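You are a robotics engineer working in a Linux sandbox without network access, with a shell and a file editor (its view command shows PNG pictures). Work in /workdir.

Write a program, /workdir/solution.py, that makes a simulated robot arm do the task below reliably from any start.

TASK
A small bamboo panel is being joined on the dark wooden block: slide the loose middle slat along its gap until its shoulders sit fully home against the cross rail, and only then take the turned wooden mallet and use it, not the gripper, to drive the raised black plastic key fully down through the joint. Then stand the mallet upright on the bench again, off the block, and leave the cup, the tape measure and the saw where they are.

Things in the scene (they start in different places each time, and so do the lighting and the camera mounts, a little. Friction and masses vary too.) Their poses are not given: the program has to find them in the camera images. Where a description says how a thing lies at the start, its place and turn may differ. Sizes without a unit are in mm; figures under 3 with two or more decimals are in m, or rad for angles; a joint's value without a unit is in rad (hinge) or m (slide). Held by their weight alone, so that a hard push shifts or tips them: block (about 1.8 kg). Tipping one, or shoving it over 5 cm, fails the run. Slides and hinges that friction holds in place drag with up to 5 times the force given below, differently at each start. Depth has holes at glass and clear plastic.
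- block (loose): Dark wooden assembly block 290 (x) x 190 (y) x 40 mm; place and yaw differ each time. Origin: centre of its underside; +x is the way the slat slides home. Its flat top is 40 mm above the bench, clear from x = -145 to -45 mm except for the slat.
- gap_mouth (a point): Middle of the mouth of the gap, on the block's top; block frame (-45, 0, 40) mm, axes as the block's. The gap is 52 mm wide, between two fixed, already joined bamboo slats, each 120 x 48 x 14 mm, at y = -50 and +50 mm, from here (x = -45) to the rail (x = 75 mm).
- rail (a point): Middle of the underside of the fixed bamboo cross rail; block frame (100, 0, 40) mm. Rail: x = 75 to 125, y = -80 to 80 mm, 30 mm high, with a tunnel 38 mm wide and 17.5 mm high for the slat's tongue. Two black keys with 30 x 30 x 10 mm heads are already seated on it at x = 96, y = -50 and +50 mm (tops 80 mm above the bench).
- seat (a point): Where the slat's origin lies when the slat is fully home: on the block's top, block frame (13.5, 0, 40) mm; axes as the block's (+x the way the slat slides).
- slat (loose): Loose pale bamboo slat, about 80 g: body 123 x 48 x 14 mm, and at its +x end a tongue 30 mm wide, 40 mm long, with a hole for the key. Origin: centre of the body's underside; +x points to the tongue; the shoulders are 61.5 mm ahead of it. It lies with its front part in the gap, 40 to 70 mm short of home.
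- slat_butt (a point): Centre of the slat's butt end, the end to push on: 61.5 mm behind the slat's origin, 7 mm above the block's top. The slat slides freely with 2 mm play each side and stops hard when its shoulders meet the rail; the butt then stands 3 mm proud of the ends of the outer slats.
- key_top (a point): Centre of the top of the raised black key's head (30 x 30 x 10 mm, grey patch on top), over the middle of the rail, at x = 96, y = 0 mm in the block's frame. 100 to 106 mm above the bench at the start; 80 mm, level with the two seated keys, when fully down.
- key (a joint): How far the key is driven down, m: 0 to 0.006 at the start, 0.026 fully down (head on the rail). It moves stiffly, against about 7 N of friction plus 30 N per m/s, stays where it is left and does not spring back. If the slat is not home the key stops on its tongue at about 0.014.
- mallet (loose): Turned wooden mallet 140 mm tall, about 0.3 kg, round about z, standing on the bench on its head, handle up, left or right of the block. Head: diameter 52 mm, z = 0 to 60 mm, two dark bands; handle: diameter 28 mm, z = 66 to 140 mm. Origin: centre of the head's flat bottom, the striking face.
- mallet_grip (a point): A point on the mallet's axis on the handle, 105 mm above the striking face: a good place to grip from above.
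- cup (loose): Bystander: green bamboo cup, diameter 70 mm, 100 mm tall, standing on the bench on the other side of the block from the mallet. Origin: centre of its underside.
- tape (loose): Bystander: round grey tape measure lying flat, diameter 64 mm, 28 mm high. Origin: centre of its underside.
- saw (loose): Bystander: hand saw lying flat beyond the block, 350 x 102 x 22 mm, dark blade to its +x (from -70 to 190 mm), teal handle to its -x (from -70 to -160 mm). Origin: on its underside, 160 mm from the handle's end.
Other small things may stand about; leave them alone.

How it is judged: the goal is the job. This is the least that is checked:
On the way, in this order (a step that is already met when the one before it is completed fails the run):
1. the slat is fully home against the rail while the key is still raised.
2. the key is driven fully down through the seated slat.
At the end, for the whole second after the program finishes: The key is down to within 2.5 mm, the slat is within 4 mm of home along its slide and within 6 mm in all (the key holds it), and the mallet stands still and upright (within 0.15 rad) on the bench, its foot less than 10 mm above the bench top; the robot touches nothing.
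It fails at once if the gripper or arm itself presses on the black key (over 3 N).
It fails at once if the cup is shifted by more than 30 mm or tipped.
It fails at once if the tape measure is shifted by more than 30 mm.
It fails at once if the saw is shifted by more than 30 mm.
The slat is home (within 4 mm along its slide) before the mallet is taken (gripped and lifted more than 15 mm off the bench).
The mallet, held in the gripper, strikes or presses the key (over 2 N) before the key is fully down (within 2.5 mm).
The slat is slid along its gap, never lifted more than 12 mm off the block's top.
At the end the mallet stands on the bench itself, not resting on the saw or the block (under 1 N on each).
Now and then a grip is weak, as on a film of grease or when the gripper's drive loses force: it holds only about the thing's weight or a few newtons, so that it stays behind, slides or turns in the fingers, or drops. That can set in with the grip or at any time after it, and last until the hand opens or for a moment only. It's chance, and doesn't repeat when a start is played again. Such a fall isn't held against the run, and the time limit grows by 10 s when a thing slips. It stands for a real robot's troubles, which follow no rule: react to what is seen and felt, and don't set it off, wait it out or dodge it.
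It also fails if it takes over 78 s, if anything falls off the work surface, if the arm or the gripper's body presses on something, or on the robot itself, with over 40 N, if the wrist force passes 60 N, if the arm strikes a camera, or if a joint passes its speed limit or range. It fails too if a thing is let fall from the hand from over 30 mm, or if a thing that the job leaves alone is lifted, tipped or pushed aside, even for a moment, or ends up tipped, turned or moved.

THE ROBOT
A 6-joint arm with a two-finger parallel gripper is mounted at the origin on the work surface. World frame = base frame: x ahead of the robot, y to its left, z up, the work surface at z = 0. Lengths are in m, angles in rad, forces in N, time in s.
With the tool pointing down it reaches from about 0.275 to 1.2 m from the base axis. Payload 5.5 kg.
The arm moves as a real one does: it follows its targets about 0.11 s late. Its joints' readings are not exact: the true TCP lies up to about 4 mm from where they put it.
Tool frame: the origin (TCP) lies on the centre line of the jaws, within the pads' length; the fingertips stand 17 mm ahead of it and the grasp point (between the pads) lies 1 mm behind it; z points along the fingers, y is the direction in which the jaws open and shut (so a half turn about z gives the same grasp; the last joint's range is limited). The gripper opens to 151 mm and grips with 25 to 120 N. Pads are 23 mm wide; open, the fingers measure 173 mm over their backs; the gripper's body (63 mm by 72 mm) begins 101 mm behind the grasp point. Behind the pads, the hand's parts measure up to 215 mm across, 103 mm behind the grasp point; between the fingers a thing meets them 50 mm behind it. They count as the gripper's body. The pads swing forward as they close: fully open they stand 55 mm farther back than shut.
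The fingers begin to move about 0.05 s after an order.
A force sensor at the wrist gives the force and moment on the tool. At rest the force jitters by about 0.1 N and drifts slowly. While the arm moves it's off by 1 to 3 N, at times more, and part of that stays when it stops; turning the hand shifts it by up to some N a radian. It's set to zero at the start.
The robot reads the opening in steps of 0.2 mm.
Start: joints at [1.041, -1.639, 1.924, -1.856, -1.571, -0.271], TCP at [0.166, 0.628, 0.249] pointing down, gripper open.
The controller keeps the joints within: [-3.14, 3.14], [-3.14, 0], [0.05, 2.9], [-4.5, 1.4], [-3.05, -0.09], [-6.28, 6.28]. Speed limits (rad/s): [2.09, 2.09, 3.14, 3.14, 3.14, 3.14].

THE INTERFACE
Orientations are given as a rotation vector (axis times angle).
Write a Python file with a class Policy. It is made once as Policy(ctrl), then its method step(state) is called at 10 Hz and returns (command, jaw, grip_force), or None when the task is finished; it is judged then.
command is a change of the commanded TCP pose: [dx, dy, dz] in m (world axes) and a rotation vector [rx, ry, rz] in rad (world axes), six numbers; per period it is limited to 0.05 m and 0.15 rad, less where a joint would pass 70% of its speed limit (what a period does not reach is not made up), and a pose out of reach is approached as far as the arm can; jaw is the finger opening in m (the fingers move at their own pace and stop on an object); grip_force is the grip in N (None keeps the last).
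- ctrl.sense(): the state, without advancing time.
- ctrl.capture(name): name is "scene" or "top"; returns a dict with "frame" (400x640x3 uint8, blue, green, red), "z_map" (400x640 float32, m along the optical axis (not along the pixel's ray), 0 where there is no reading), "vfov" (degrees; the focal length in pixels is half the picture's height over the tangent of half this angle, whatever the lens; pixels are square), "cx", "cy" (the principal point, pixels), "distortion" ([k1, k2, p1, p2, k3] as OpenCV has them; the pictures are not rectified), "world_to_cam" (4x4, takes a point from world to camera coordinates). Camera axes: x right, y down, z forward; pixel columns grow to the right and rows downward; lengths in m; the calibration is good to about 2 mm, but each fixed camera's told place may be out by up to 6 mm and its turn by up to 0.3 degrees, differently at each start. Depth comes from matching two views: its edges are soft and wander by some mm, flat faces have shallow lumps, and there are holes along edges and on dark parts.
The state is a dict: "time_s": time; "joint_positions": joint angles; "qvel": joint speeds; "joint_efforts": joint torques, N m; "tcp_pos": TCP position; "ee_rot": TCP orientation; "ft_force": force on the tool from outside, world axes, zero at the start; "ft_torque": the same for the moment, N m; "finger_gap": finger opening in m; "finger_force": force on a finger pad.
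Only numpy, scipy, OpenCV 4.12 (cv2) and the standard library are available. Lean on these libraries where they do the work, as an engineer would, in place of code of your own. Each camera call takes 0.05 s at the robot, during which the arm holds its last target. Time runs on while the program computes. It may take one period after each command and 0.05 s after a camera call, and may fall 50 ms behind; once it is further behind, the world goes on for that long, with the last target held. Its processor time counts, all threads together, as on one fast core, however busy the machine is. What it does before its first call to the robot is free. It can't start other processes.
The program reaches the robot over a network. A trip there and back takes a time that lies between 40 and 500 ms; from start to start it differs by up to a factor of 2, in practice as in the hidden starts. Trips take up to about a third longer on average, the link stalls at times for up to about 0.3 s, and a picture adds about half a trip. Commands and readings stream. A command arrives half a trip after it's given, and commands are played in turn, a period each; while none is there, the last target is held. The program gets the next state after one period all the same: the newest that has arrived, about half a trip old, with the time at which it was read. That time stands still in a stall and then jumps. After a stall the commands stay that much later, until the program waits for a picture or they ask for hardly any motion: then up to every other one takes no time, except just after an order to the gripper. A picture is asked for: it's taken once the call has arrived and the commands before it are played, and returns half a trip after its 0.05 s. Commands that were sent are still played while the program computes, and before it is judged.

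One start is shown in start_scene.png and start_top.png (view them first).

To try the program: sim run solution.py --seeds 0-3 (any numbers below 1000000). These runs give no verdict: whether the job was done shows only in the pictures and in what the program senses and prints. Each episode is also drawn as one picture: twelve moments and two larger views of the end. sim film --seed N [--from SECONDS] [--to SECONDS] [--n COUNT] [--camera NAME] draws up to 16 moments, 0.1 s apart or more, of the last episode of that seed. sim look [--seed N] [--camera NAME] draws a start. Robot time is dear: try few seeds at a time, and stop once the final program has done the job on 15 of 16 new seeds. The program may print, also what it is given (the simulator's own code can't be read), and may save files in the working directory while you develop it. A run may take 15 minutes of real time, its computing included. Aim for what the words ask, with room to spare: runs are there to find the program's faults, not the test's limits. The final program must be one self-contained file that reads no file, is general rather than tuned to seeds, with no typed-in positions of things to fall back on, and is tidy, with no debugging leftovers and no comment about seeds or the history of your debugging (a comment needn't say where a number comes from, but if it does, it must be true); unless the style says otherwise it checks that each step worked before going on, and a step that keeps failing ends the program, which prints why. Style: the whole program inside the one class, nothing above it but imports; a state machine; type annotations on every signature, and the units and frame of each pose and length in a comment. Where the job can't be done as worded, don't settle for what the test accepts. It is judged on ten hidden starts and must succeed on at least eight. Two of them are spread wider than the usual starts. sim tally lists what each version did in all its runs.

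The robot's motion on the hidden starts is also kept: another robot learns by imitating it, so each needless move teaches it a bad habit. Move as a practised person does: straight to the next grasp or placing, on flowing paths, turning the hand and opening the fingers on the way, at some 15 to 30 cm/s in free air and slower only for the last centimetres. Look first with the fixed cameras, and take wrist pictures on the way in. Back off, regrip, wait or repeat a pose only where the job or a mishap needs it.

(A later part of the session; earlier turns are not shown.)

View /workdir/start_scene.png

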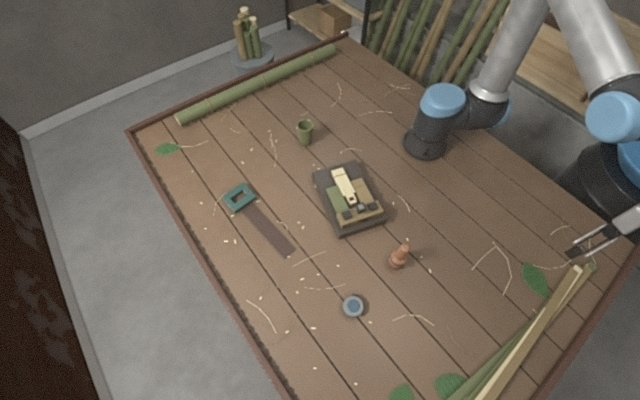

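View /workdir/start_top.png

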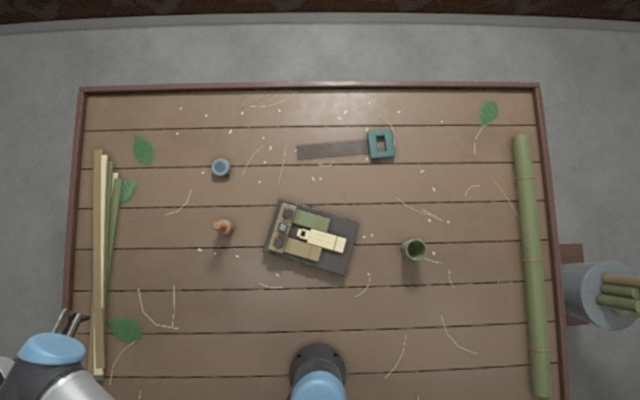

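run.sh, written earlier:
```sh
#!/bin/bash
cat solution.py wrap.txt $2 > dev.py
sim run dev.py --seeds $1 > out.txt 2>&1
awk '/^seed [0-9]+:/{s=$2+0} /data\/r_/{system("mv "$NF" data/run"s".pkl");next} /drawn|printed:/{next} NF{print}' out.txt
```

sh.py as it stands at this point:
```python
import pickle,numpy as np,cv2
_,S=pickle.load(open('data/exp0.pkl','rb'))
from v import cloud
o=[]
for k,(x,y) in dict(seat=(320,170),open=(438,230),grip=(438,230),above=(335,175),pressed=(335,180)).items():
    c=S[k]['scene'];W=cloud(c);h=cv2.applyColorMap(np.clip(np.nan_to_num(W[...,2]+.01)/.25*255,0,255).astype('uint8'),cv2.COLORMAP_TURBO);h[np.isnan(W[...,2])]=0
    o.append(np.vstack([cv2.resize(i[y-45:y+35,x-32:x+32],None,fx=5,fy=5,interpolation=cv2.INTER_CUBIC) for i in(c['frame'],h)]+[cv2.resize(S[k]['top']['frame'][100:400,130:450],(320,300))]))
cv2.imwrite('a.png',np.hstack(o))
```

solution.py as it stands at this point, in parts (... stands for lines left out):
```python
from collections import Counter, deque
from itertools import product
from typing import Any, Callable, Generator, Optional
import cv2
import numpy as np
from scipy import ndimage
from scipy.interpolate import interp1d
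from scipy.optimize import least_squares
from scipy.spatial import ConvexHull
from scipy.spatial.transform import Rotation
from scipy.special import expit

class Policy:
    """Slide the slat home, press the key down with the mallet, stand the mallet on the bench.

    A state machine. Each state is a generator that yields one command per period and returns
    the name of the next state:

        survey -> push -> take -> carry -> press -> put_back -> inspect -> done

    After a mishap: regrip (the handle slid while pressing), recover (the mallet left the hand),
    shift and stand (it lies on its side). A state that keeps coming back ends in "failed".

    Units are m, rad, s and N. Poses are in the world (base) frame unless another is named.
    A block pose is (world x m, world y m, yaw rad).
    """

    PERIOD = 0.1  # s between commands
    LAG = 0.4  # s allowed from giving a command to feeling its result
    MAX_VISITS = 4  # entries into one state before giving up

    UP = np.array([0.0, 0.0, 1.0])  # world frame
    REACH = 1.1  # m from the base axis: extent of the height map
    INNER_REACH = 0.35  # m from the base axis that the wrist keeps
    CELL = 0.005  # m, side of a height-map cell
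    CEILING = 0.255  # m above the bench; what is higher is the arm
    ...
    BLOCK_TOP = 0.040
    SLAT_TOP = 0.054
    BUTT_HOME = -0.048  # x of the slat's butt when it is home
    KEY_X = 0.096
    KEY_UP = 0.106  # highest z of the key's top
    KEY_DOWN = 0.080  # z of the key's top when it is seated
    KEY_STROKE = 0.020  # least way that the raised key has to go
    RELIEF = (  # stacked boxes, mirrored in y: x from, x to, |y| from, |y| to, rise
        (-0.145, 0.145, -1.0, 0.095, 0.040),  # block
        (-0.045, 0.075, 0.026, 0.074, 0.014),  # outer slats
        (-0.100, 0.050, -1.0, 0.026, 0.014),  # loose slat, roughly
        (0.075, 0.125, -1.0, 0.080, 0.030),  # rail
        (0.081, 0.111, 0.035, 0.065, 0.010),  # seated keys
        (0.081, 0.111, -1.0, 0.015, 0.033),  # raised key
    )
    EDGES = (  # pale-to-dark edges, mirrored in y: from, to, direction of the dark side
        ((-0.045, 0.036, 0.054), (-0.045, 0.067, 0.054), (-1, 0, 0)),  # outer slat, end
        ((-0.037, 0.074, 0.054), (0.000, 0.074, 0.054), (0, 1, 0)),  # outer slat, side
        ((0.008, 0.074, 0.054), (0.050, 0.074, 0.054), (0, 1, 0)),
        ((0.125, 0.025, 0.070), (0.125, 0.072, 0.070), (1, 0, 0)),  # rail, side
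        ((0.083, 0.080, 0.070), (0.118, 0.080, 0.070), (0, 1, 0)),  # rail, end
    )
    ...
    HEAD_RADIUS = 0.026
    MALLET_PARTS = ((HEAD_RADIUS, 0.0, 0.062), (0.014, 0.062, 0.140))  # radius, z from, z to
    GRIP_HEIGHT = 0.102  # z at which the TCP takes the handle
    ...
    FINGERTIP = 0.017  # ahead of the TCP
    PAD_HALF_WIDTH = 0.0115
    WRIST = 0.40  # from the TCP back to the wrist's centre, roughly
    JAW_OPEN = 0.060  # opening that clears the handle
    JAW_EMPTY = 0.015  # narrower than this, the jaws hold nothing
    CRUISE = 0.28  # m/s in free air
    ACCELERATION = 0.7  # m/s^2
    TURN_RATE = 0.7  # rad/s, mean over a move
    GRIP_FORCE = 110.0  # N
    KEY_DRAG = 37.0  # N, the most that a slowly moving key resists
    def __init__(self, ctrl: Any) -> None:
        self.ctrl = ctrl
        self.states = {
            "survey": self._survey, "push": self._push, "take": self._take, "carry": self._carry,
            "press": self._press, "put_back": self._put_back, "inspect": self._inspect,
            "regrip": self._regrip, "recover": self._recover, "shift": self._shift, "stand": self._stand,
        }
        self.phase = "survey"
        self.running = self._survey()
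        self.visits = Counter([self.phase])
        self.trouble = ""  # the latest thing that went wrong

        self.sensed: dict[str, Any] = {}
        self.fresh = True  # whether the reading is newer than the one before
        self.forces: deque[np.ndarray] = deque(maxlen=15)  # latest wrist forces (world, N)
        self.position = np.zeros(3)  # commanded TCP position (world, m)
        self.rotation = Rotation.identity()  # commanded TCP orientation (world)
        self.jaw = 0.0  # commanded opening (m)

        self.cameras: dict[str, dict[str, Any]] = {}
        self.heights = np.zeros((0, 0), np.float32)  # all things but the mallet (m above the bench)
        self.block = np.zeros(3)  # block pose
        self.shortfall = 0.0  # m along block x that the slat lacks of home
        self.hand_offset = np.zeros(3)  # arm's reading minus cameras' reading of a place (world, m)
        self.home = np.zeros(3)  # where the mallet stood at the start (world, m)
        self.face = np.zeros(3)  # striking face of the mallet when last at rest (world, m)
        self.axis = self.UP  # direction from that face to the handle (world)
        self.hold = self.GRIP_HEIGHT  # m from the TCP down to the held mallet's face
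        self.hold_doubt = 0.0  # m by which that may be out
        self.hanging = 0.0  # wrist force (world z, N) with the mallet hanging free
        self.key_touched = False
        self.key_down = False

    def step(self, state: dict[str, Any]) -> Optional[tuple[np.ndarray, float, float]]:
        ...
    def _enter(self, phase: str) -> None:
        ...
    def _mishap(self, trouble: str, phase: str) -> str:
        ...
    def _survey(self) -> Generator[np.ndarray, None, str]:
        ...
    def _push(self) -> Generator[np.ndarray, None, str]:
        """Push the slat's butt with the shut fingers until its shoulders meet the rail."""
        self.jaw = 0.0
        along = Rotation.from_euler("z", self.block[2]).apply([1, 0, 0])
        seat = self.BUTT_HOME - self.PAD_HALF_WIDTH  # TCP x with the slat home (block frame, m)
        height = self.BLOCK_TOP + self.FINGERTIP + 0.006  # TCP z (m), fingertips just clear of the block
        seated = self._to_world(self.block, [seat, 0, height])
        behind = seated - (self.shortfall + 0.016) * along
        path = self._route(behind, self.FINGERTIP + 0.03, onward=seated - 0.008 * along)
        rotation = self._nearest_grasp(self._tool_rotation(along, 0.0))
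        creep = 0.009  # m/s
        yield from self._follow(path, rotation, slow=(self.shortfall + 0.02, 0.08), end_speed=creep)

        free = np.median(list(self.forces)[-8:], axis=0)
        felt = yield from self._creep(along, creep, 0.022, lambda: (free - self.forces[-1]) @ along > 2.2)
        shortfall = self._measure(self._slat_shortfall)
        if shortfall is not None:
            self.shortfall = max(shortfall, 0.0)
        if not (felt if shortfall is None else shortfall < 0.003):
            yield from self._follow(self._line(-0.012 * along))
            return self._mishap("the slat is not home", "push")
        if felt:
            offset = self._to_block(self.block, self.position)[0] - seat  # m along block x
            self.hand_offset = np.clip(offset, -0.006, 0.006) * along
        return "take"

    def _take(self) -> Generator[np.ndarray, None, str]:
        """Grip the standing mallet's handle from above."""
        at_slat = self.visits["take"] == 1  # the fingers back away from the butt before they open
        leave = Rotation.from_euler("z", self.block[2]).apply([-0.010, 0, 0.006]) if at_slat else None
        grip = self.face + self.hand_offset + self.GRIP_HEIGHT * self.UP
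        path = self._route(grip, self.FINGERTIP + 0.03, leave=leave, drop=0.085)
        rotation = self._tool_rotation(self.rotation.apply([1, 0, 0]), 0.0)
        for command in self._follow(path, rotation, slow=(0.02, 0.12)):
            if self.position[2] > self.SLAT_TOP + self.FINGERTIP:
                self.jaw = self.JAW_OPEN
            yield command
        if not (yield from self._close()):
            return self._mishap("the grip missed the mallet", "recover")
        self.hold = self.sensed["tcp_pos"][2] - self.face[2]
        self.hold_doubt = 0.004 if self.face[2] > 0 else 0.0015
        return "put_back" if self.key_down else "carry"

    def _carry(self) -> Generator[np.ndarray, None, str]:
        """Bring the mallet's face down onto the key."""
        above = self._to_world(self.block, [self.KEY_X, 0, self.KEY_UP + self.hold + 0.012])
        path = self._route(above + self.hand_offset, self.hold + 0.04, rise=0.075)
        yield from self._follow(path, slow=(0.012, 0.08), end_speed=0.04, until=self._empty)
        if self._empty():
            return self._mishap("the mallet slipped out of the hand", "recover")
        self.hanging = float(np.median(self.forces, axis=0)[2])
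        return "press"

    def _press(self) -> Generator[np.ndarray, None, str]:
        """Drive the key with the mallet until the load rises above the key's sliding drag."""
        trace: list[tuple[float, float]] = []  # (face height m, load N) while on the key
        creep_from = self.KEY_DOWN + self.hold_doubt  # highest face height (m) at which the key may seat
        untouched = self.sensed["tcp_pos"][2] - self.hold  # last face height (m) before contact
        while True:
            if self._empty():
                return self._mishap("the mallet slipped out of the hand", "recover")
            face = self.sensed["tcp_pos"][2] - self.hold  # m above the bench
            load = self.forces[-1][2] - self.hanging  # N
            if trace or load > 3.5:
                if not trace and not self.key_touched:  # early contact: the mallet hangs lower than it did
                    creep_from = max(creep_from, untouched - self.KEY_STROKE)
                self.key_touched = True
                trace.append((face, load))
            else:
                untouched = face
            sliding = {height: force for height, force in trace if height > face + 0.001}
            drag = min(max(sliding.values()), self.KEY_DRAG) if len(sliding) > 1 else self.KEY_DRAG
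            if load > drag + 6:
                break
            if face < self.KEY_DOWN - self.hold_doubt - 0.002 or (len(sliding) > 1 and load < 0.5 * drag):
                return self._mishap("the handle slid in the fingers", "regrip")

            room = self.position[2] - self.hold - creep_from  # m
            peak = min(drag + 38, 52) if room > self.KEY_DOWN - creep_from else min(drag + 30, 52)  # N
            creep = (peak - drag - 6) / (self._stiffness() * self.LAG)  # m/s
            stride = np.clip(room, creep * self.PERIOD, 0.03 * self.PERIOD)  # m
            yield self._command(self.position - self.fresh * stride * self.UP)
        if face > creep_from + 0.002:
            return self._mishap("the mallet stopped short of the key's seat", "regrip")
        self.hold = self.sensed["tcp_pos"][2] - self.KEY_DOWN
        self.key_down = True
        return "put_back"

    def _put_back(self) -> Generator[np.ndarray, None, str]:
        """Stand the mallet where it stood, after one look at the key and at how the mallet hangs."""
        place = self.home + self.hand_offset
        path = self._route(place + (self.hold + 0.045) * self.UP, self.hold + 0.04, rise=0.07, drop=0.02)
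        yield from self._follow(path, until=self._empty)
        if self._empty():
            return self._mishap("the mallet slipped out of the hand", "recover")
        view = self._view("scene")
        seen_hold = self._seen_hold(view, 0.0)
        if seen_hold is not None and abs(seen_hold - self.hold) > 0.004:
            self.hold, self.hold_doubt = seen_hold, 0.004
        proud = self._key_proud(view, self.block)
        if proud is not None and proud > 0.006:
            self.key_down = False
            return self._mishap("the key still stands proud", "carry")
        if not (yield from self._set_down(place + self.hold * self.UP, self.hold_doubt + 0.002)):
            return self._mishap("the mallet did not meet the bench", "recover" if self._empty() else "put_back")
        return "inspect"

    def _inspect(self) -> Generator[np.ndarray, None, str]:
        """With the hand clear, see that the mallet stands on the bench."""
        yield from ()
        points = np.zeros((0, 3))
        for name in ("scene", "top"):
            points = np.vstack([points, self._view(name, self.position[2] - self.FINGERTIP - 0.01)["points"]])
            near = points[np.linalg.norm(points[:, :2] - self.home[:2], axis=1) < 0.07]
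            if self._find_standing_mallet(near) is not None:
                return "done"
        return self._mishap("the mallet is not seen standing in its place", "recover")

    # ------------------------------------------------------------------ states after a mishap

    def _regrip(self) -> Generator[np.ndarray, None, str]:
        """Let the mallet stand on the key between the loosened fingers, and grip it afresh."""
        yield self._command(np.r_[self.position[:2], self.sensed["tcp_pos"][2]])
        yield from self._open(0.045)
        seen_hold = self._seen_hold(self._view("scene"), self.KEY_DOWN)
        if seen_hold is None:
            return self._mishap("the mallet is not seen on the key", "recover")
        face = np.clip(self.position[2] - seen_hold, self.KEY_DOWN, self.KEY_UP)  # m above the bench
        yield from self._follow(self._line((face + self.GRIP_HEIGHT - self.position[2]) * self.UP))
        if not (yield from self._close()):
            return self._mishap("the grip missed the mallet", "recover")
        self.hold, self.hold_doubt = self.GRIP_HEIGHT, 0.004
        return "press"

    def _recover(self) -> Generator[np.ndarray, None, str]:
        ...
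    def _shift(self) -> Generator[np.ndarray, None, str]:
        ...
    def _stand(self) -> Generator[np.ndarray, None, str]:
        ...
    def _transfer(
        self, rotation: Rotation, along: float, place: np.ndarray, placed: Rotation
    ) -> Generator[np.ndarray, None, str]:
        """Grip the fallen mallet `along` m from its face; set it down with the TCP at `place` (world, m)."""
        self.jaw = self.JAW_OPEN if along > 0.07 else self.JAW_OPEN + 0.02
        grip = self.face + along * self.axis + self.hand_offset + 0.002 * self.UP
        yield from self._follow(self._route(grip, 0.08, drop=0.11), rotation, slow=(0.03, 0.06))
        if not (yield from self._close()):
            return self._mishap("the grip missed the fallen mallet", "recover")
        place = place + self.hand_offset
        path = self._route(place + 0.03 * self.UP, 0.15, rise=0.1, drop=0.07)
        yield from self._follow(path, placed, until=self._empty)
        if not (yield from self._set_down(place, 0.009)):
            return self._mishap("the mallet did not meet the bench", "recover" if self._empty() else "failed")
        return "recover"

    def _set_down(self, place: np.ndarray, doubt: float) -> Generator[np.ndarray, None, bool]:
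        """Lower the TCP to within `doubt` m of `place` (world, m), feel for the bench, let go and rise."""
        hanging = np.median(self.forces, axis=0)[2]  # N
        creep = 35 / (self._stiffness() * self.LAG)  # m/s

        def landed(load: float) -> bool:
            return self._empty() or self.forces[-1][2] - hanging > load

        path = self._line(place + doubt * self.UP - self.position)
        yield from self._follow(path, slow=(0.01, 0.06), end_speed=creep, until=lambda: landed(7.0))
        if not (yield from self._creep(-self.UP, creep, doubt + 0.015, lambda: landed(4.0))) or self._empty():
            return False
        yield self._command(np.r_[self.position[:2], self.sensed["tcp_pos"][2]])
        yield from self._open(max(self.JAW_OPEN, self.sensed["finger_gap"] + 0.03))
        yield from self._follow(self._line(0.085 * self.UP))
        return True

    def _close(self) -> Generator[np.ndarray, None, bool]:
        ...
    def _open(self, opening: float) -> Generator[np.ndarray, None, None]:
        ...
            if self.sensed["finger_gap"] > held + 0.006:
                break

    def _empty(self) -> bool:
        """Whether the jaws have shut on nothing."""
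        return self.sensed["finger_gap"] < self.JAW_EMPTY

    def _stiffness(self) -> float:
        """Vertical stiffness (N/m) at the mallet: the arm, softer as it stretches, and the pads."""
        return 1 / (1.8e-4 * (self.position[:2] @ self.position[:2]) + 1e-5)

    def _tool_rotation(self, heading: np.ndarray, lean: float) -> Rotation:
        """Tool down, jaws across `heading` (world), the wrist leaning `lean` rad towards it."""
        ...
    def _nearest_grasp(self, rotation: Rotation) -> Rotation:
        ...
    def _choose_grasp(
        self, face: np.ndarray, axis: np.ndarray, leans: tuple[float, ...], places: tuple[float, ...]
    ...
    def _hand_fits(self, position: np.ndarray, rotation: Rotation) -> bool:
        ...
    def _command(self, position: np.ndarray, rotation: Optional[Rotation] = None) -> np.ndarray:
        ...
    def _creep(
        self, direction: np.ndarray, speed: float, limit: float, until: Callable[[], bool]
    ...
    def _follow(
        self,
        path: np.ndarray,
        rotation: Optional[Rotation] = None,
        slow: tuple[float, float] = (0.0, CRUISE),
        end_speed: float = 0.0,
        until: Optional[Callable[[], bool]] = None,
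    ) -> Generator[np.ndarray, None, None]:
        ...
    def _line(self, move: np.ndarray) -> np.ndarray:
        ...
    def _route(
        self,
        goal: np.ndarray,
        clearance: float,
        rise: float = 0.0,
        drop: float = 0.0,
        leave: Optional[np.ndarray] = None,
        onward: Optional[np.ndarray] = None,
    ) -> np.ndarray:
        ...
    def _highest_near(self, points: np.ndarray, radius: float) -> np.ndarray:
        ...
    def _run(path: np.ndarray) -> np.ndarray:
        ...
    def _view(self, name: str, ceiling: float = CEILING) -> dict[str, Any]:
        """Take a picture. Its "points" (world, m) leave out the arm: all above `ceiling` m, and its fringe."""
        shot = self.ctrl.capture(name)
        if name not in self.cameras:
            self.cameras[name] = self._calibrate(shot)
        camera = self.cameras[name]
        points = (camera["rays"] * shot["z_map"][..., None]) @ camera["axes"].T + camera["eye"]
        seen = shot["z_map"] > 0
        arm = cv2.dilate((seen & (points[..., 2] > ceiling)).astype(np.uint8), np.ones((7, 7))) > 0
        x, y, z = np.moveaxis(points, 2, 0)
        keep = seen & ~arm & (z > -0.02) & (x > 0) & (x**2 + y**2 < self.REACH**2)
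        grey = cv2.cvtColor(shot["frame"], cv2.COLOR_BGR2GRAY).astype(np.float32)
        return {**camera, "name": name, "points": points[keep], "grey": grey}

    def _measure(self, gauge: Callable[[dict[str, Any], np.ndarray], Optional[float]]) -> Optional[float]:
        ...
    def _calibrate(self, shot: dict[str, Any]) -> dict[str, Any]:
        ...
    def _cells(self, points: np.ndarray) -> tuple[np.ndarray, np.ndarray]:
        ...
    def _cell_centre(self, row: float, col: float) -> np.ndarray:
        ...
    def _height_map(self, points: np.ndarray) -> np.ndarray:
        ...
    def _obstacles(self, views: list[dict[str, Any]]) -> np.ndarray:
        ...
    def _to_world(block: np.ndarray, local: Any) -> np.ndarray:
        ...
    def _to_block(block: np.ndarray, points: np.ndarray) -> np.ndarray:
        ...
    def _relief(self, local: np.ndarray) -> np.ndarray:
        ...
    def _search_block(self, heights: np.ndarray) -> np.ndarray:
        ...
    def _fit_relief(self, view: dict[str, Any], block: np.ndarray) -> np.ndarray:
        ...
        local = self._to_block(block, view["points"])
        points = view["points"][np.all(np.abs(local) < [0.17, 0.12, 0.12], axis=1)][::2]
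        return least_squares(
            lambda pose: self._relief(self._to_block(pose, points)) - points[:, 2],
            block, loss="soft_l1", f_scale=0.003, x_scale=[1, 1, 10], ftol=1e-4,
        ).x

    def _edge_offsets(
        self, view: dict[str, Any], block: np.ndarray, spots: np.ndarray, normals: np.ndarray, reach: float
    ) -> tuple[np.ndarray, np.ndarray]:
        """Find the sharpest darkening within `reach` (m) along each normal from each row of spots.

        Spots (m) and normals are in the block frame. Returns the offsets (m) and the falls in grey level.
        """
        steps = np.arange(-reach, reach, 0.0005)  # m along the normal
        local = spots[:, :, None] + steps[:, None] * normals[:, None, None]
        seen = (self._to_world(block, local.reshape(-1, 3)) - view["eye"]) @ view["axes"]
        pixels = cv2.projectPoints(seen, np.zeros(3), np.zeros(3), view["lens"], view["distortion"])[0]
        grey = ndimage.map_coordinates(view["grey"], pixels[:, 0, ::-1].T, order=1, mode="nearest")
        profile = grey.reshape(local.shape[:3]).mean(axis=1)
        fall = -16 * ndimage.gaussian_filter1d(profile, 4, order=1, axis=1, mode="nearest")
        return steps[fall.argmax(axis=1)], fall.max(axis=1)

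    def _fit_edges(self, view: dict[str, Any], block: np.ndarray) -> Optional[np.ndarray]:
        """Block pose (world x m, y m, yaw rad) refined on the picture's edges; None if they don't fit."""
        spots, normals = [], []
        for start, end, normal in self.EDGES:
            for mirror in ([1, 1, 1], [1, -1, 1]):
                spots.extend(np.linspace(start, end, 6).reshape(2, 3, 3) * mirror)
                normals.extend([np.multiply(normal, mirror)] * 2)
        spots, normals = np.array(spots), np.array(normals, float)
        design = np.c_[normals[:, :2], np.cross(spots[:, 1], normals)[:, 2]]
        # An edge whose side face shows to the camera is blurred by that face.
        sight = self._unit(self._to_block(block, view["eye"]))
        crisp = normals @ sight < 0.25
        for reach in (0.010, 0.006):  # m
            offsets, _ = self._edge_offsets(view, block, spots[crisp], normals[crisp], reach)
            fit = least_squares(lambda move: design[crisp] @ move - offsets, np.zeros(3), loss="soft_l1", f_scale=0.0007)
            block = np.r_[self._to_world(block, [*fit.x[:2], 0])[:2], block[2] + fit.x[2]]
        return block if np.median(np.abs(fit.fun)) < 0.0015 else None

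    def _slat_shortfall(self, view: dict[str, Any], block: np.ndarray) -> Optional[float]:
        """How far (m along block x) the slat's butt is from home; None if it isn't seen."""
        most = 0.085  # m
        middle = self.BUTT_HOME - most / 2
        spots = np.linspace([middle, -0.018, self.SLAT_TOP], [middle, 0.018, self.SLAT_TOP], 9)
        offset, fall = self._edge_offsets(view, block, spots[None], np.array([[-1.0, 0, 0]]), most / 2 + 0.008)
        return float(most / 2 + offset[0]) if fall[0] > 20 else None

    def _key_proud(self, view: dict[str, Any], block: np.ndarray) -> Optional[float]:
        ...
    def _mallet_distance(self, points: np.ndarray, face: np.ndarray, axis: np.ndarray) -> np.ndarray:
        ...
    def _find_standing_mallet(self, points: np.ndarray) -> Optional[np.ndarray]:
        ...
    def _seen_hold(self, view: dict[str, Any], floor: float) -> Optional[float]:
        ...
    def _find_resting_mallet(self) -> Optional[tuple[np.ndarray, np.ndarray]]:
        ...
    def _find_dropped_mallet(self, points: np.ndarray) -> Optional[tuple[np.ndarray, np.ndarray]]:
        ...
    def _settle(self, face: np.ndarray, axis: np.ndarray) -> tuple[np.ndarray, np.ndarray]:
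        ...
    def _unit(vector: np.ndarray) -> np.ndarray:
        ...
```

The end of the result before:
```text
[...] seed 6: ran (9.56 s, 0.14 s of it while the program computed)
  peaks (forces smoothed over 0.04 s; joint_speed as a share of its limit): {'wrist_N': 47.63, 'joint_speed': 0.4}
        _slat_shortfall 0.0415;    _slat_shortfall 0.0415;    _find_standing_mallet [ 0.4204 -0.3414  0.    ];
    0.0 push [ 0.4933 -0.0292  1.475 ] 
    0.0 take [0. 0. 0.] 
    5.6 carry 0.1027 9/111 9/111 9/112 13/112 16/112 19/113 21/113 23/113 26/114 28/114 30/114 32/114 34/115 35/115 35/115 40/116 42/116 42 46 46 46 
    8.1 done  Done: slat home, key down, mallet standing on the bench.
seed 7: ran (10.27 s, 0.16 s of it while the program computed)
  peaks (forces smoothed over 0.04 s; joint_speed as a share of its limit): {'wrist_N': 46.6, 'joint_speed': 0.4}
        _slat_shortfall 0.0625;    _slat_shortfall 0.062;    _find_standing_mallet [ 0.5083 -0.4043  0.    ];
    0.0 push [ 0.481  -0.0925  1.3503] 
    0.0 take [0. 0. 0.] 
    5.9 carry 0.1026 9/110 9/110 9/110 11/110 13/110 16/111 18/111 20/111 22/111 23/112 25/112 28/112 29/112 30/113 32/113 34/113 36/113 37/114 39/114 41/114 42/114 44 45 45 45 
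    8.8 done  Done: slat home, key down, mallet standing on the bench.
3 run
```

```bash
cd /workdir; cat > t3.py <<'E'
import pickle,sys,numpy as np
from solution import *
np.set_printoptions(precision=1,suppress=True,linewidth=160)
class C:
    def capture(s,n): return s.d[n]
for s in sys.argv[1:]:
    L,S,H=pickle.load(open(f'data/run{s}.pkl','rb'))
    c=C();c.d={S[0][1]:S[0][3],S[1][1]:S[1][3]};p=Policy(c);list(p._survey())
    for ph,n,pos,sh in S:
        if ph!='put_back':continue
        c.d={n:sh};p.position=pos;out=[]
        for ceil in(.255,9):
          P=p._view(n,ceil)['points'];r=np.linalg.norm(P[:,:2]-p.home[:2],axis=1)
          for top,w in((.02,0),(.035,0),(.035,4)):
            h=P[(r<.04)&(P[:,2]>.01)&(P[:,2]<pos[2]-top)]
            if len(h)<10: continue
            f=least_squares(lambda f:np.r_[p._mallet_distance(h,f,p.UP),w*(f[:2]-p.home[:2])],np.r_[pos[:2],np.median(h[:,2])-.05],loss='soft_l1',f_scale=.002)
            out.append(f'{(f.x-np.r_[p.home[:2],pos[2]-.1025])*1e3} {len(h)}')
        print(s,*out,sep=' | ')
E
python3 t3.py 1 2 3 4
```

```text
1 | [-2.4 -0.1 -8.8] 206 | [-3.2 -0.9 -7.9] 171 | [-3.  -0.7 -7.8] 171 | [-2.4 -0.1 -8.8] 206 | [-3.2 -0.9 -7.9] 171 | [-3.  -0.7 -7.8] 171
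2 | [ 1.7  0.5 -1. ] 227 | [ 1.8  0.3 -6.7] 191 | [ 1.4 -0.  -5.3] 191 | [ 1.7  0.5 -1. ] 227 | [ 1.8  0.3 -6.7] 191 | [ 1.4 -0.  -5.3] 191
3 | [  6.2  -1.3 -27.9] 216 | [ -0.6  -1.3 -23.3] 181 | [ -0.3  -0.5 -23.3] 181 | [  6.2  -1.3 -27.9] 216 | [ -0.6  -1.3 -23.3] 181 | [ -0.3  -0.5 -23.3] 181
4 | [ 0.  -0.9 -1.6] 181 | [-0.8 -0.9 -4.8] 150 | [-0.6 -0.7 -4.7] 150 | [ 0.  -0.9 -1.6] 181 | [-0.8 -0.9 -4.8] 150 | [-0.6 -0.7 -4.7] 150
```

```bash
cd /workdir; cat > t4.py <<'E'
import pickle,sys,numpy as np
from solution import *
class C:
    def capture(s,n): return s.d[n]
cols=[]
for s in sys.argv[1:]:
    L,S,H=pickle.load(open(f'data/run{s}.pkl','rb'))
    c=C();c.d={S[0][1]:S[0][3],S[1][1]:S[1][3]};p=Policy(c);list(p._survey());o=[]
    for ph,n,pos,sh in [S[1]]+[x for x in S if x[0]=='put_back']:
        c.d={n:sh};v=p._view(n,9);z0=pos[2]-.1025 if ph=='put_back' else 0
        P=v['points']-p.home-[0,0,z0];u=p._unit((v['eye']-p.home)*[1,1,0]);w=np.cross(p.UP,u)
        P=P[np.hypot(P[:,0],P[:,1])<.05];im=np.full((560,330,3),255,'uint8')
        for r,a,b in p.MALLET_PARTS: cv2.rectangle(im,(int(165-r*3e3),int(450-a*3e3)),(int(165+r*3e3),int(450-b*3e3)),(0,0,0))
        for q in P: cv2.circle(im,(int(165+q@u*3e3),int(450-q[2]*3e3)),2,(0,0,255) if abs(q@w)<.01 else (255,150,0),-1)
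        o.append(im)
    cols.append(np.vstack(o))
cv2.imwrite('a.png',np.hstack(cols))
E
python3 t4.py 1 2 3 4
```

View /workdir/a.png

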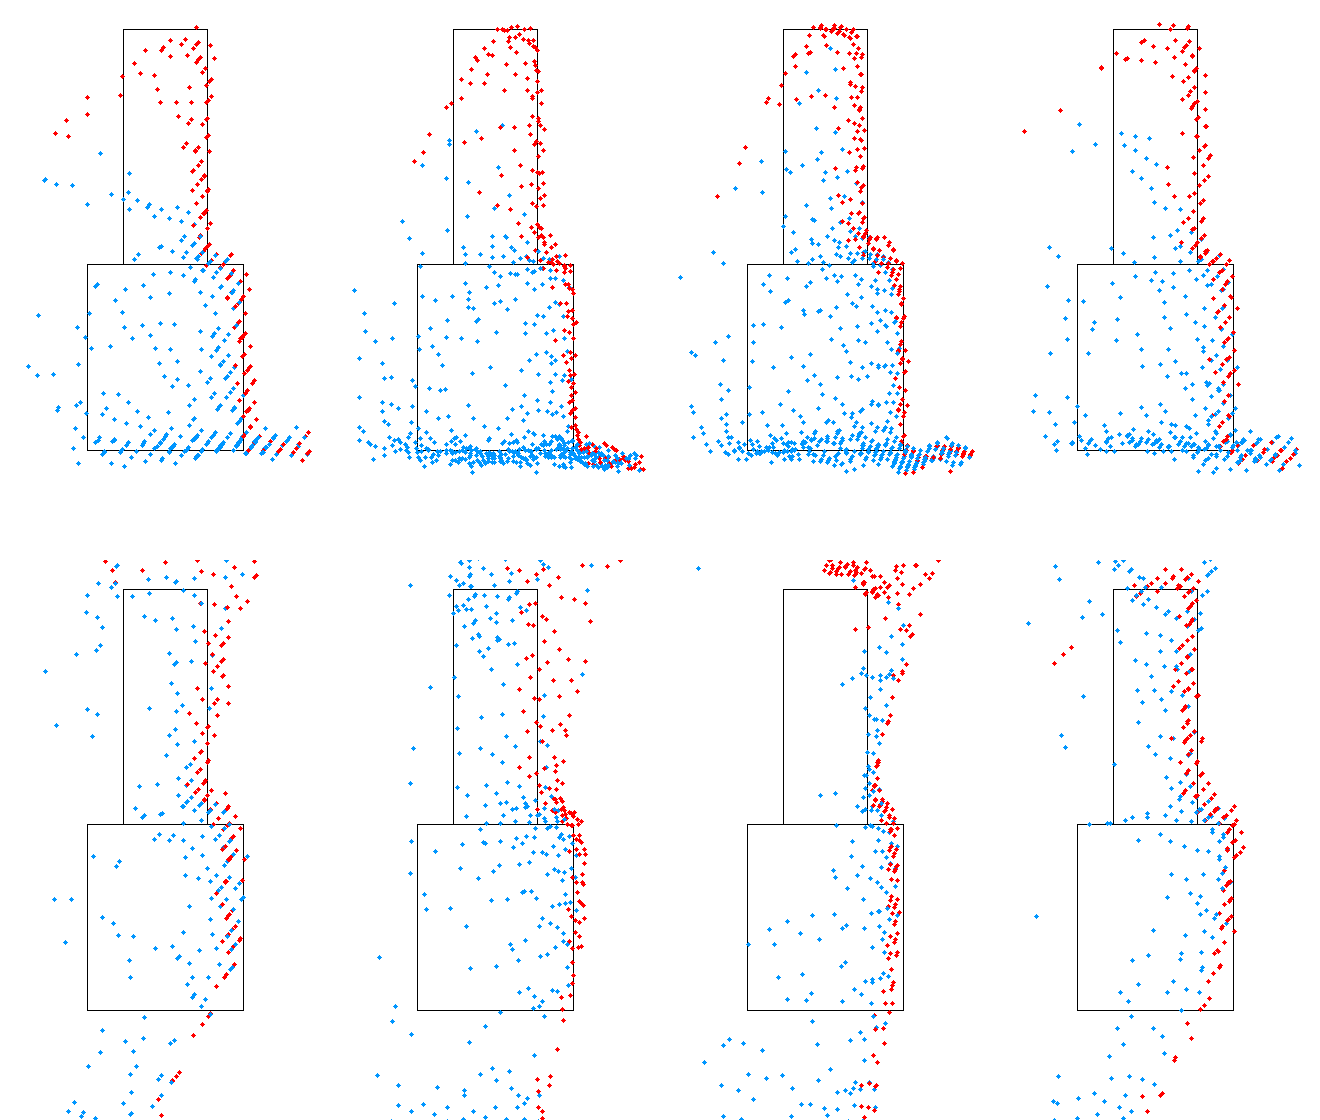

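```bash
cd /workdir; cat > t3.py <<'E'
import pickle,sys,numpy as np
from solution import *
np.set_printoptions(precision=1,suppress=True,linewidth=160)
class C:
    def capture(s,n): return s.d[n]
def shoulder(p,v,xy,tcp,floor,half=.012,soft=.004,top=.02):
    u=p._unit((v['eye']-xy)*[1,1,0]);P=v['points']-xy*[1,1,0];a,b,z=P@u,P@np.cross(p.UP,u),P[:,2]
    k=(abs(b)<half)&(a>0)&(a<.04)&(z>max(floor+.01,tcp-.092))&(z<tcp-top);r=np.hypot(a,b)[k];z=z[k]
    S=np.arange(tcp-.085,tcp-.02,.001);e=r-.012*expit((S[:,None]-z)/soft)
    c=np.abs(e-np.clip(np.median(e,1),.010,.018)[:,None]).mean(1)
    return S[c.argmin()]-.065,c.min()
def colour(p,v,fr,xy,tcp):
    u=p._unit((v['eye']-xy)*[1,1,0]);Z=np.arange(tcp-.16,tcp-.07,.001)
    rim=xy*[1,1,0]+.025*Rotation.from_euler('z',np.linspace(-.8,.8,9)[:,None]).apply(u)
    Q=((rim[:,None]+Z[:,None]*p.UP).reshape(-1,3)-v['eye'])@v['axes']
    px=cv2.projectPoints(Q,np.zeros(3),np.zeros(3),v['lens'],v['distortion'])[0]
    f=fr.astype(float)+1;red=np.log(f[...,2]/f[...,1])
    pr=ndimage.map_coordinates(red,px[:,0,::-1].T,order=1).reshape(9,-1).mean(0)
    g=ndimage.gaussian_filter1d(pr,4,order=1);return Z[g.argmax()],g.max()
def rep(s,p,c,sh,xy,tcp,floor):
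    c.d={'scene':sh};v=p._view('scene',9);o=[]
    for d in(0,.015,.03):
      o+=[(np.array(shoulder(p,v,xy,tcp+d,floor,top=.02+d*.5))-[tcp-.1025,0])*1e3]
    print(s,*o,'col',(np.array(colour(p,v,sh['frame'],xy,tcp))-[tcp-.1025,0])*1e3)
for s in sys.argv[1:]:
    L,S,H=pickle.load(open(f'data/run{s}.pkl','rb'))
    c=C();c.d={S[0][1]:S[0][3],S[1][1]:S[1][3]};p=Policy(c);list(p._survey())
    rep(s+' start',p,c,S[1][3],p.home,.1025,0)
    for ph,n,pos,sh in S:
        if ph=='put_back':rep(s+' hang ',p,c,sh,p.home,pos[2],0)
_,S=pickle.load(open('data/exp0.pkl','rb'));c=C();c.d=S['start'];p=Policy(c);list(p._survey())
for k,f,fl in(('grip',[.4274,.2878,0],0),('set',[.4274,.2878,0],0),('above',[.5549,-.0162,.1115],.103),('pressed',[.5565,-.0168,.08],.08)):
    rep(k,p,c,S[k]['scene'],np.array(f),f[2]+.1025,fl)
E
python3 t3.py 1 2 3 4 5 6 7
```

```text
1 start [-4.5  1.8] [-3.5  1.8] [-2.5  1.8] col [1.5 8.4]
1 hang  [3.5 2. ] [2.5 2. ] [1.5 2. ] col [9.5 7.8]
2 start [-1.5  1.6] [-1.5  1.8] [-1.5  1.9] col [2.5 4.4]
2 hang  [2.5 1.7] [2.5 1.8] [1.5 2.1] col [6.5 4.9]
3 start [-0.5  1.8] [-0.5  2. ] [0.5 2.1] col [5.5 2.3]
3 hang  [9.5 1.4] [9.5 1.7] [41.5  2.1] col [6.5 2.4]
4 start [1.5 1.8] [0.5 1.9] [0.5 2. ] col [1.5 6.2]
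4 hang  [4.5 2.3] [3.5 2.1] [3.5 2.2] col [8.5 7.8]
5 start [-3.5  2.6] [-3.5  2.7] [-1.5  3. ] col [-0.5  5.9]
6 start [-6.5  1.8] [-5.5  2. ] [-4.5  2. ] col [-1.5  7.1]
7 start [10.5  2.5] [8.5 2.9] [-13.5   3.2] col [-0.5  5.1]
grip [-3.5  1.4] [-3.5  1.7] [-4.5  2. ] col [-5.5  5.6]
set [1.5 1.6] [2.5 1.7] [-2.5  2.2] col [-6.5  5.3]
above [-0.5  1.7] [-1.5  1.8] [-2.5  1.9] col [-14.5   5.1]
pressed [-4.5  2. ] [-2.5  2. ] [-1.5  2.2] col [0.5 4. ]
```

```bash
cd /workdir; cat > ed.py <<'E'
class Ed:
    def __init__(s): s.t=open('/workdir/solution.py').read()
    def r(s,a,b):
        assert s.t.count(a)==1,(s.t.count(a),a); s.t=s.t.replace(a,b)
    def f(s,name,new):
        a=s.t.index(f'    def {name}(');import re
        m=re.compile(r'\n\n    (def |@|# ---)').search(s.t,a); s.t=s.t[:a]+new.rstrip('\n')+s.t[m.start():]
    def w(s): open('/workdir/solution.py','w').write(s.t)
E
python3 - <<'E'
from ed import Ed
e=Ed()
e.r("press -> put_back -> inspect","press -> carry_back -> set_down -> inspect")
e.r('''"press": self._press, "put_back": self._put_back, "inspect": self._inspect,
''','''"press": self._press, "carry_back": self._carry_back, "set_down": self._set_down,
            "inspect": self._inspect,
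''')
e.r("MAX_VISITS = 4","MAX_VISITS = 5")
e.r('return "put_back" if self.key_down','return "carry_back" if self.key_down')
e.r('''        self.key_down = True
        return "put_back"''','''        self.key_down = True
        return "carry_back"''')
e.r("shortfall < 0.003)","shortfall < 0.0035)")
e.f('_carry','''    def _carry(self) -> Generator[np.ndarray, None, str]:
        """Bring the mallet's face down onto the key, unless the grip weakens at the lift."""

        def failing() -> bool:
            return self._weak() and np.linalg.norm(self.position[:2] - self.home[:2]) < 0.03

        above = self._to_world(self.block, [self.KEY_X, 0, self.KEY_UP + self.hold + 0.012])
        path = self._route(above + self.hand_offset, self.hold + 0.04, rise=0.075)
        yield from self._follow(path, slow=(0.012, 0.08), end_speed=0.04, until=lambda: self._empty() or failing())
        if self._empty():
            return self._mishap("the mallet slipped out of the hand", "recover")
        if failing():
            return self._mishap("the grip is weak", "set_down")
        self.hanging = float(np.median(self.forces, axis=0)[2])
        return "press"
''')
e.r("if height > face + 0.001}","if face + 0.001 < height < trace[0][0] - 0.001}")
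e.r('''            if face < self.KEY_DOWN - self.hold_doubt - 0.002 or (len(sliding) > 1 and load < 0.5 * drag):
''','''            gave_way = (len(trace) > 0 and self._weak()) or (len(sliding) > 1 and load < 0.5 * drag)
            if gave_way or face < self.KEY_DOWN - self.hold_doubt - 0.002:
''')
e.f('_put_back','''    def _carry_back(self) -> Generator[np.ndarray, None, str]:
        """Bring the mallet to just above the place where it stood."""
        above = self.home + self.hand_offset + (self.hold + 0.04) * self.UP
        yield from self._follow(self._route(above, self.hold + 0.04, rise=0.07, drop=0.02), until=self._empty)
        return "set_down"

    def _set_down(self) -> Generator[np.ndarray, None, str]:
        """Stand the mallet in its old place, after one look at the key and at how the mallet hangs."""
        yield self._command(self.position)
        if self._empty():
            return self._mishap("the mallet slipped out of the hand", "recover")
        view = self._view("scene")
        hold = self._hanging_hold(view)
        self.hold_doubt = 0.005
        if hold is not None and hold > self.hold + 0.006:
            self.hold, self.hold_doubt = hold, 0.008
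        proud = self._key_proud(view, self.block)
        if self.key_down and proud is not None and proud > 0.007:
            self.key_down = False
            return self._mishap("the key still stands proud", "carry")
        if not (yield from self._release_at(self.home + self.hand_offset + self.hold * self.UP, self.hold_doubt)):
            return self._mishap("the mallet slipped out of the hand", "recover")
        return "inspect"
''')
e.f('_inspect','''    def _inspect(self) -> Generator[np.ndarray, None, str]:
        """With the hand clear, see that the mallet stands on the bench."""
        yield from ()
        points = np.zeros((0, 3))
        for name in ("scene", "top"):
            points = np.vstack([points, self._view(name, self.position[2] - self.FINGERTIP - 0.01)["points"]])
            face = self._find_standing_mallet(points[np.linalg.norm(points[:, :2] - self.home[:2], axis=1) < 0.07])
            if face is not None:
                self.face = face
                return "done" if self.key_down else "take"
        return self._mishap("the mallet is not seen standing in its place", "recover")
''')
e.r('''        if not (yield from self._set_down(place, 0.009)):
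            return self._mishap("the mallet did not meet the bench", "recover" if self._empty() else "failed")
''','''        if not (yield from self._release_at(place, 0.009)):
            return self._mishap("the mallet slipped out of the hand", "recover")
''')
a=e.t.index('    def _set_down(self, place');e.t=e.t[:a]+e.t[a:].replace('def _set_down','def _release_at',1)
e.f('_release_at','''    def _release_at(self, place: np.ndarray, doubt: float) -> Generator[np.ndarray, None, bool]:
        """Feel for the bench within `doubt` m of the TCP position `place` (world, m), let go and rise.

        A weak grip slides instead of building up force, so the end of that stretch also counts as
        landed. Returns False if the mallet left the hand before.
        """
        hanging = np.median(self.forces, axis=0)[2]  # N
        creep = 42 / (self._stiffness() * self.LAG)  # m/s that overshoots by at most 42 N

        def landed(load: float) -> bool:
            return self._empty() or self.forces[-1][2] - hanging > load

        above = np.r_[place[:2], min(place[2] + doubt, self.position[2])]
        path = self._line(above - self.position)
        yield from self._follow(path, slow=(0.01, 0.06), end_speed=creep, until=lambda: landed(7.0))
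        yield from self._creep(-self.UP, creep, self.position[2] - place[2] + doubt, lambda: landed(4.0))
        if self._empty():
            return False
        yield self._command(np.r_[self.position[:2], self.sensed["tcp_pos"][2]])
        yield from self._open(max(self.JAW_OPEN, self.sensed["finger_gap"] + 0.03))
        yield from self._follow(self._line(0.14 * self.UP))
        return True
''')
e.r('''    def _stiffness(''','''    def _weak(self) -> bool:
        """Whether the fingers squeeze far less than ordered."""
        return self.sensed["finger_force"] < 0.6 * self.GRIP_FORCE

    def _stiffness(''')
e.r('''        grey = cv2.cvtColor(shot["frame"], cv2.COLOR_BGR2GRAY).astype(np.float32)
        return {**camera, "name": name, "points": points[keep], "grey": grey}''','''        grey = cv2.cvtColor(shot["frame"], cv2.COLOR_BGR2GRAY).astype(np.float32)
        _, green, red = cv2.split(shot["frame"].astype(np.float32) + 1)
        return {**camera, "name": name, "points": points[keep], "grey": grey, "redness": red / green}''')
e.f('_edge_offsets','''    def _edge_offsets(
        self, view: dict[str, Any], channel: str, frame: np.ndarray, spots: np.ndarray, normals: np.ndarray, reach: float
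    ) -> tuple[np.ndarray, np.ndarray]:
        """Find where a picture channel falls most sharply within `reach` m along each row of spots' normal.

        Spots (m) and normals are in `frame` (world x m, y m, yaw rad). Returns the offsets (m) and the falls.
        """
        steps = np.arange(-reach, reach, 0.0005)  # m along the normal
        local = spots[:, :, None] + steps[:, None] * normals[:, None, None]
        seen = (self._to_world(frame, local.reshape(-1, 3)) - view["eye"]) @ view["axes"]  # camera frame, m
        pixels = cv2.projectPoints(seen, np.zeros(3), np.zeros(3), view["lens"], view["distortion"])[0]
        values = ndimage.map_coordinates(view[channel], pixels[:, 0, ::-1].T, order=1, mode="nearest")
        profile = values.reshape(local.shape[:3]).mean(axis=1)
        fall = -16 * ndimage.gaussian_filter1d(profile, 4, order=1, axis=1, mode="nearest")
        return steps[fall.argmax(axis=1)], fall.max(axis=1)
''')
e.r("self._edge_offsets(view, block, spots[crisp]",'self._edge_offsets(view, "grey", block, spots[crisp]')
e.r("self._edge_offsets(view, block, spots[None]",'self._edge_offsets(view, "grey", block, spots[None]')
e.f('_seen_hold','''    def _hanging_hold(self, view: dict[str, Any]) -> Optional[float]:
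        """How far (m) below the TCP the held mallet's face is, from where its reddish head ends."""
        centre = self.position - self.hand_offset
        sight = view["eye"] - centre
        frame = np.r_[centre[:2], np.arctan2(sight[1], sight[0])]  # on the mallet's axis, x to the camera
        middle = self.GRIP_HEIGHT + 0.018  # m below the TCP
        arc = np.linspace(-0.8, 0.8, 15)  # rad
        rim = np.c_[0.024 * np.cos(arc), 0.024 * np.sin(arc), np.full(len(arc), centre[2] - middle)]  # m
        offset, fall = self._edge_offsets(view, "redness", frame, rim[None], -self.UP[None], 0.038)
        return float(middle + offset[0]) if fall[0] > 0.02 else None

    def _face_on_key(self, view: dict[str, Any]) -> Optional[float]:
        """Height (m above the bench) of the face of the mallet that stands on the key."""
        points = view["points"]
        beneath = np.linalg.norm(points[:, :2] - (self.position - self.hand_offset)[:2], axis=1) < 0.04
        head = points[beneath & (points[:, 2] > self.KEY_UP) & (points[:, 2] < self.position[2] - 0.015)]
        if len(head) < 50:
            return None
        fit = least_squares(
            lambda face: self._mallet_distance(head, face, self.UP),
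            self.position - (self.hold - 0.005) * self.UP, loss="soft_l1", f_scale=0.002,
        )
        return float(np.clip(fit.x[2], self.KEY_DOWN, self.KEY_UP))
''')
e.r('''        seen_hold = self._seen_hold(self._view("scene"), self.KEY_DOWN)
        if seen_hold is None:''','''        face = self._face_on_key(self._view("scene"))  # m above the bench
        if face is None:''')
e.r('''        face = np.clip(self.position[2] - seen_hold, self.KEY_DOWN, self.KEY_UP)  # m above the bench
''','')
e.r("self.GRIP_HEIGHT, 0.004\n","self.GRIP_HEIGHT, 0.006\n")
e.r("0.004 if self.face[2] > 0","0.006 if self.face[2] > 0")
e.w()
E
sed -i "s/'_seen_hold'/'_hanging_hold','_face_on_key'/; s/'put_back'/'carry_back'/" wrap.txt; ./run.sh 5-10
```

```text
seed 5: ran (23.11 s, 0.19 s of it while the program computed)
  peaks (forces smoothed over 0.04 s; joint_speed as a share of its limit): {'wrist_N': 26.11, 'joint_speed': 0.39}
        _slat_shortfall 0.069;    _slat_shortfall 0.07;    _find_standing_mallet [ 0.4517 -0.3534  0.    ];
    0.0 push [0.44   0.0202 1.3991]     _slat_shortfall 0.0015;
    6.4 take [0.0002 0.0011 0.    ] 
    9.5 carry 0.1026 
    12.3 press  
    15.5 carry_back 0.1024 
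    18.2 set_down      _hanging_hold 0.104;    _key_proud -0.0006;
    21.5 inspect      _find_standing_mallet [ 0.4539 -0.3516  0.    ];
    21.5 done  Done: slat home, key down, mallet standing on the bench.
seed 6: ran (22.07 s, 0.19 s of it while the program computed)
  peaks (forces smoothed over 0.04 s; joint_speed as a share of its limit): {'wrist_N': 24.3, 'joint_speed': 0.35}
        _slat_shortfall 0.0415;    _slat_shortfall 0.0415;    _find_standing_mallet [ 0.4204 -0.3414  0.    ];
    0.0 push [ 0.4933 -0.0292  1.475 ]     _slat_shortfall 0.0015;
    6.4 take [0.0003 0.0027 0.    ] 
    9.3 carry 0.1027 
    11.9 press  
    14.5 carry_back 0.1025 
    17.0 set_down      _hanging_hold 0.105;    _key_proud -0.0035;
    20.4 inspect      _find_standing_mallet [ 0.4221 -0.3413  0.    ];
    20.4 done  Done: slat home, key down, mallet standing on the bench.
seed 7: ran (26.44 s, 0.17 s of it while the program computed)
  peaks (forces smoothed over 0.04 s; joint_speed as a share of its limit): {'wrist_N': 25.77, 'joint_speed': 0.39}
        _slat_shortfall 0.0625;    _slat_shortfall 0.062;    _find_standing_mallet [ 0.5083 -0.4043  0.    ];
    0.0 push [ 0.481  -0.0925  1.3503]     _slat_shortfall 0.001;
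    6.8 take [0.0005 0.0022 0.    ] 
    9.7 carry 0.1026 10.0 s, carry: the grip is weak
    10.0 set_down      _hanging_hold 0.1075;    _key_proud 0.0202;
    12.6 inspect      _find_standing_mallet [ 0.5029 -0.4006  0.    ];
    12.6 take [0.0005 0.0022 0.    ] 
    14.6 carry 0.1025 
    17.1 press  
    19.3 carry_back 0.1023 
    21.8 set_down      _hanging_hold 0.1005;    _key_proud 0.0009;
    24.9 inspect      _find_standing_mallet [ 0.5062 -0.4035  0.    ];
    24.9 done  Done: slat home, key down, mallet standing on the bench.
seed 8: ran (26.06 s, 0.16 s of it while the program computed)
  peaks (forces smoothed over 0.04 s; joint_speed as a share of its limit): {'wrist_N': 26.77, 'joint_speed': 0.35}
        _slat_shortfall 0.0445;    _slat_shortfall 0.045;    _find_standing_mallet [ 0.437  -0.3464  0.    ];
    0.0 push [ 0.4362 -0.012   1.8078]     _slat_shortfall 0.0065;7.0 s, push: the slat is not home
    7.0 push [ 0.4363 -0.0044  1.8788]     _slat_shortfall 0.0015;
    9.0 take [-0.0007  0.0023  0.    ] 
    11.8 carry 0.1027 
    14.6 press  
    18.6 carry_back 0.1056 
    21.4 set_down      _hanging_hold 0.0985;    _key_proud -0.0012;
    24.6 inspect      _find_standing_mallet [ 0.4384 -0.3487  0.    ];
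    24.6 done  Done: slat home, key down, mallet standing on the bench.
seed 9: ran (26.55 s, 0.17 s of it while the program computed)
  peaks (forces smoothed over 0.04 s; joint_speed as a share of its limit): {'wrist_N': 24.9, 'joint_speed': 0.29}
        _slat_shortfall 0.05;    _slat_shortfall 0.05;    _find_standing_mallet [0.4287 0.2469 0.    ];
    0.0 push [ 0.5864 -0.015   1.7926]     _slat_shortfall 0.0015;
    6.2 take [-0.      0.0001  0.    ] 
    9.4 carry 0.1025 9.7 s, carry: the grip is weak
    9.7 set_down      _hanging_hold 0.097;    _key_proud 0.0248;
    13.6 inspect      _find_standing_mallet [0.4299 0.2466 0.    ];
    13.6 take [-0.      0.0001  0.    ] 
    15.1 carry 0.1026 
    17.0 press  
    20.0 carry_back 0.1024 
    21.8 set_down      _hanging_hold 0.1005;    _key_proud 0.0007;
    25.0 inspect      _find_standing_mallet [0.4295 0.2473 0.    ];
    25.0 done  Done: slat home, key down, mallet standing on the bench.
seed 10: ran (22.09 s, 0.13 s of it while the program computed)
  peaks (forces smoothed over 0.04 s; joint_speed as a share of its limit): {'wrist_N': 23.24, 'joint_speed': 0.38}
        _slat_shortfall 0.056;    _slat_shortfall 0.0555;    _find_standing_mallet [0.435  0.3103 0.    ];
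    0.0 push [ 0.5096 -0.1021  1.2877]     _slat_shortfall 0.0005;
    6.8 take [0.0009 0.003  0.    ] 
    10.4 carry 0.1023 
    12.7 press  
    15.2 carry_back 0.1023 
    17.4 set_down      _hanging_hold 0.1025;    _key_proud -0.0011;
    20.6 inspect      _find_standing_mallet [0.4356 0.312  0.    ];
    20.6 done  Done: slat home, key down, mallet standing on the bench.
6 run
```

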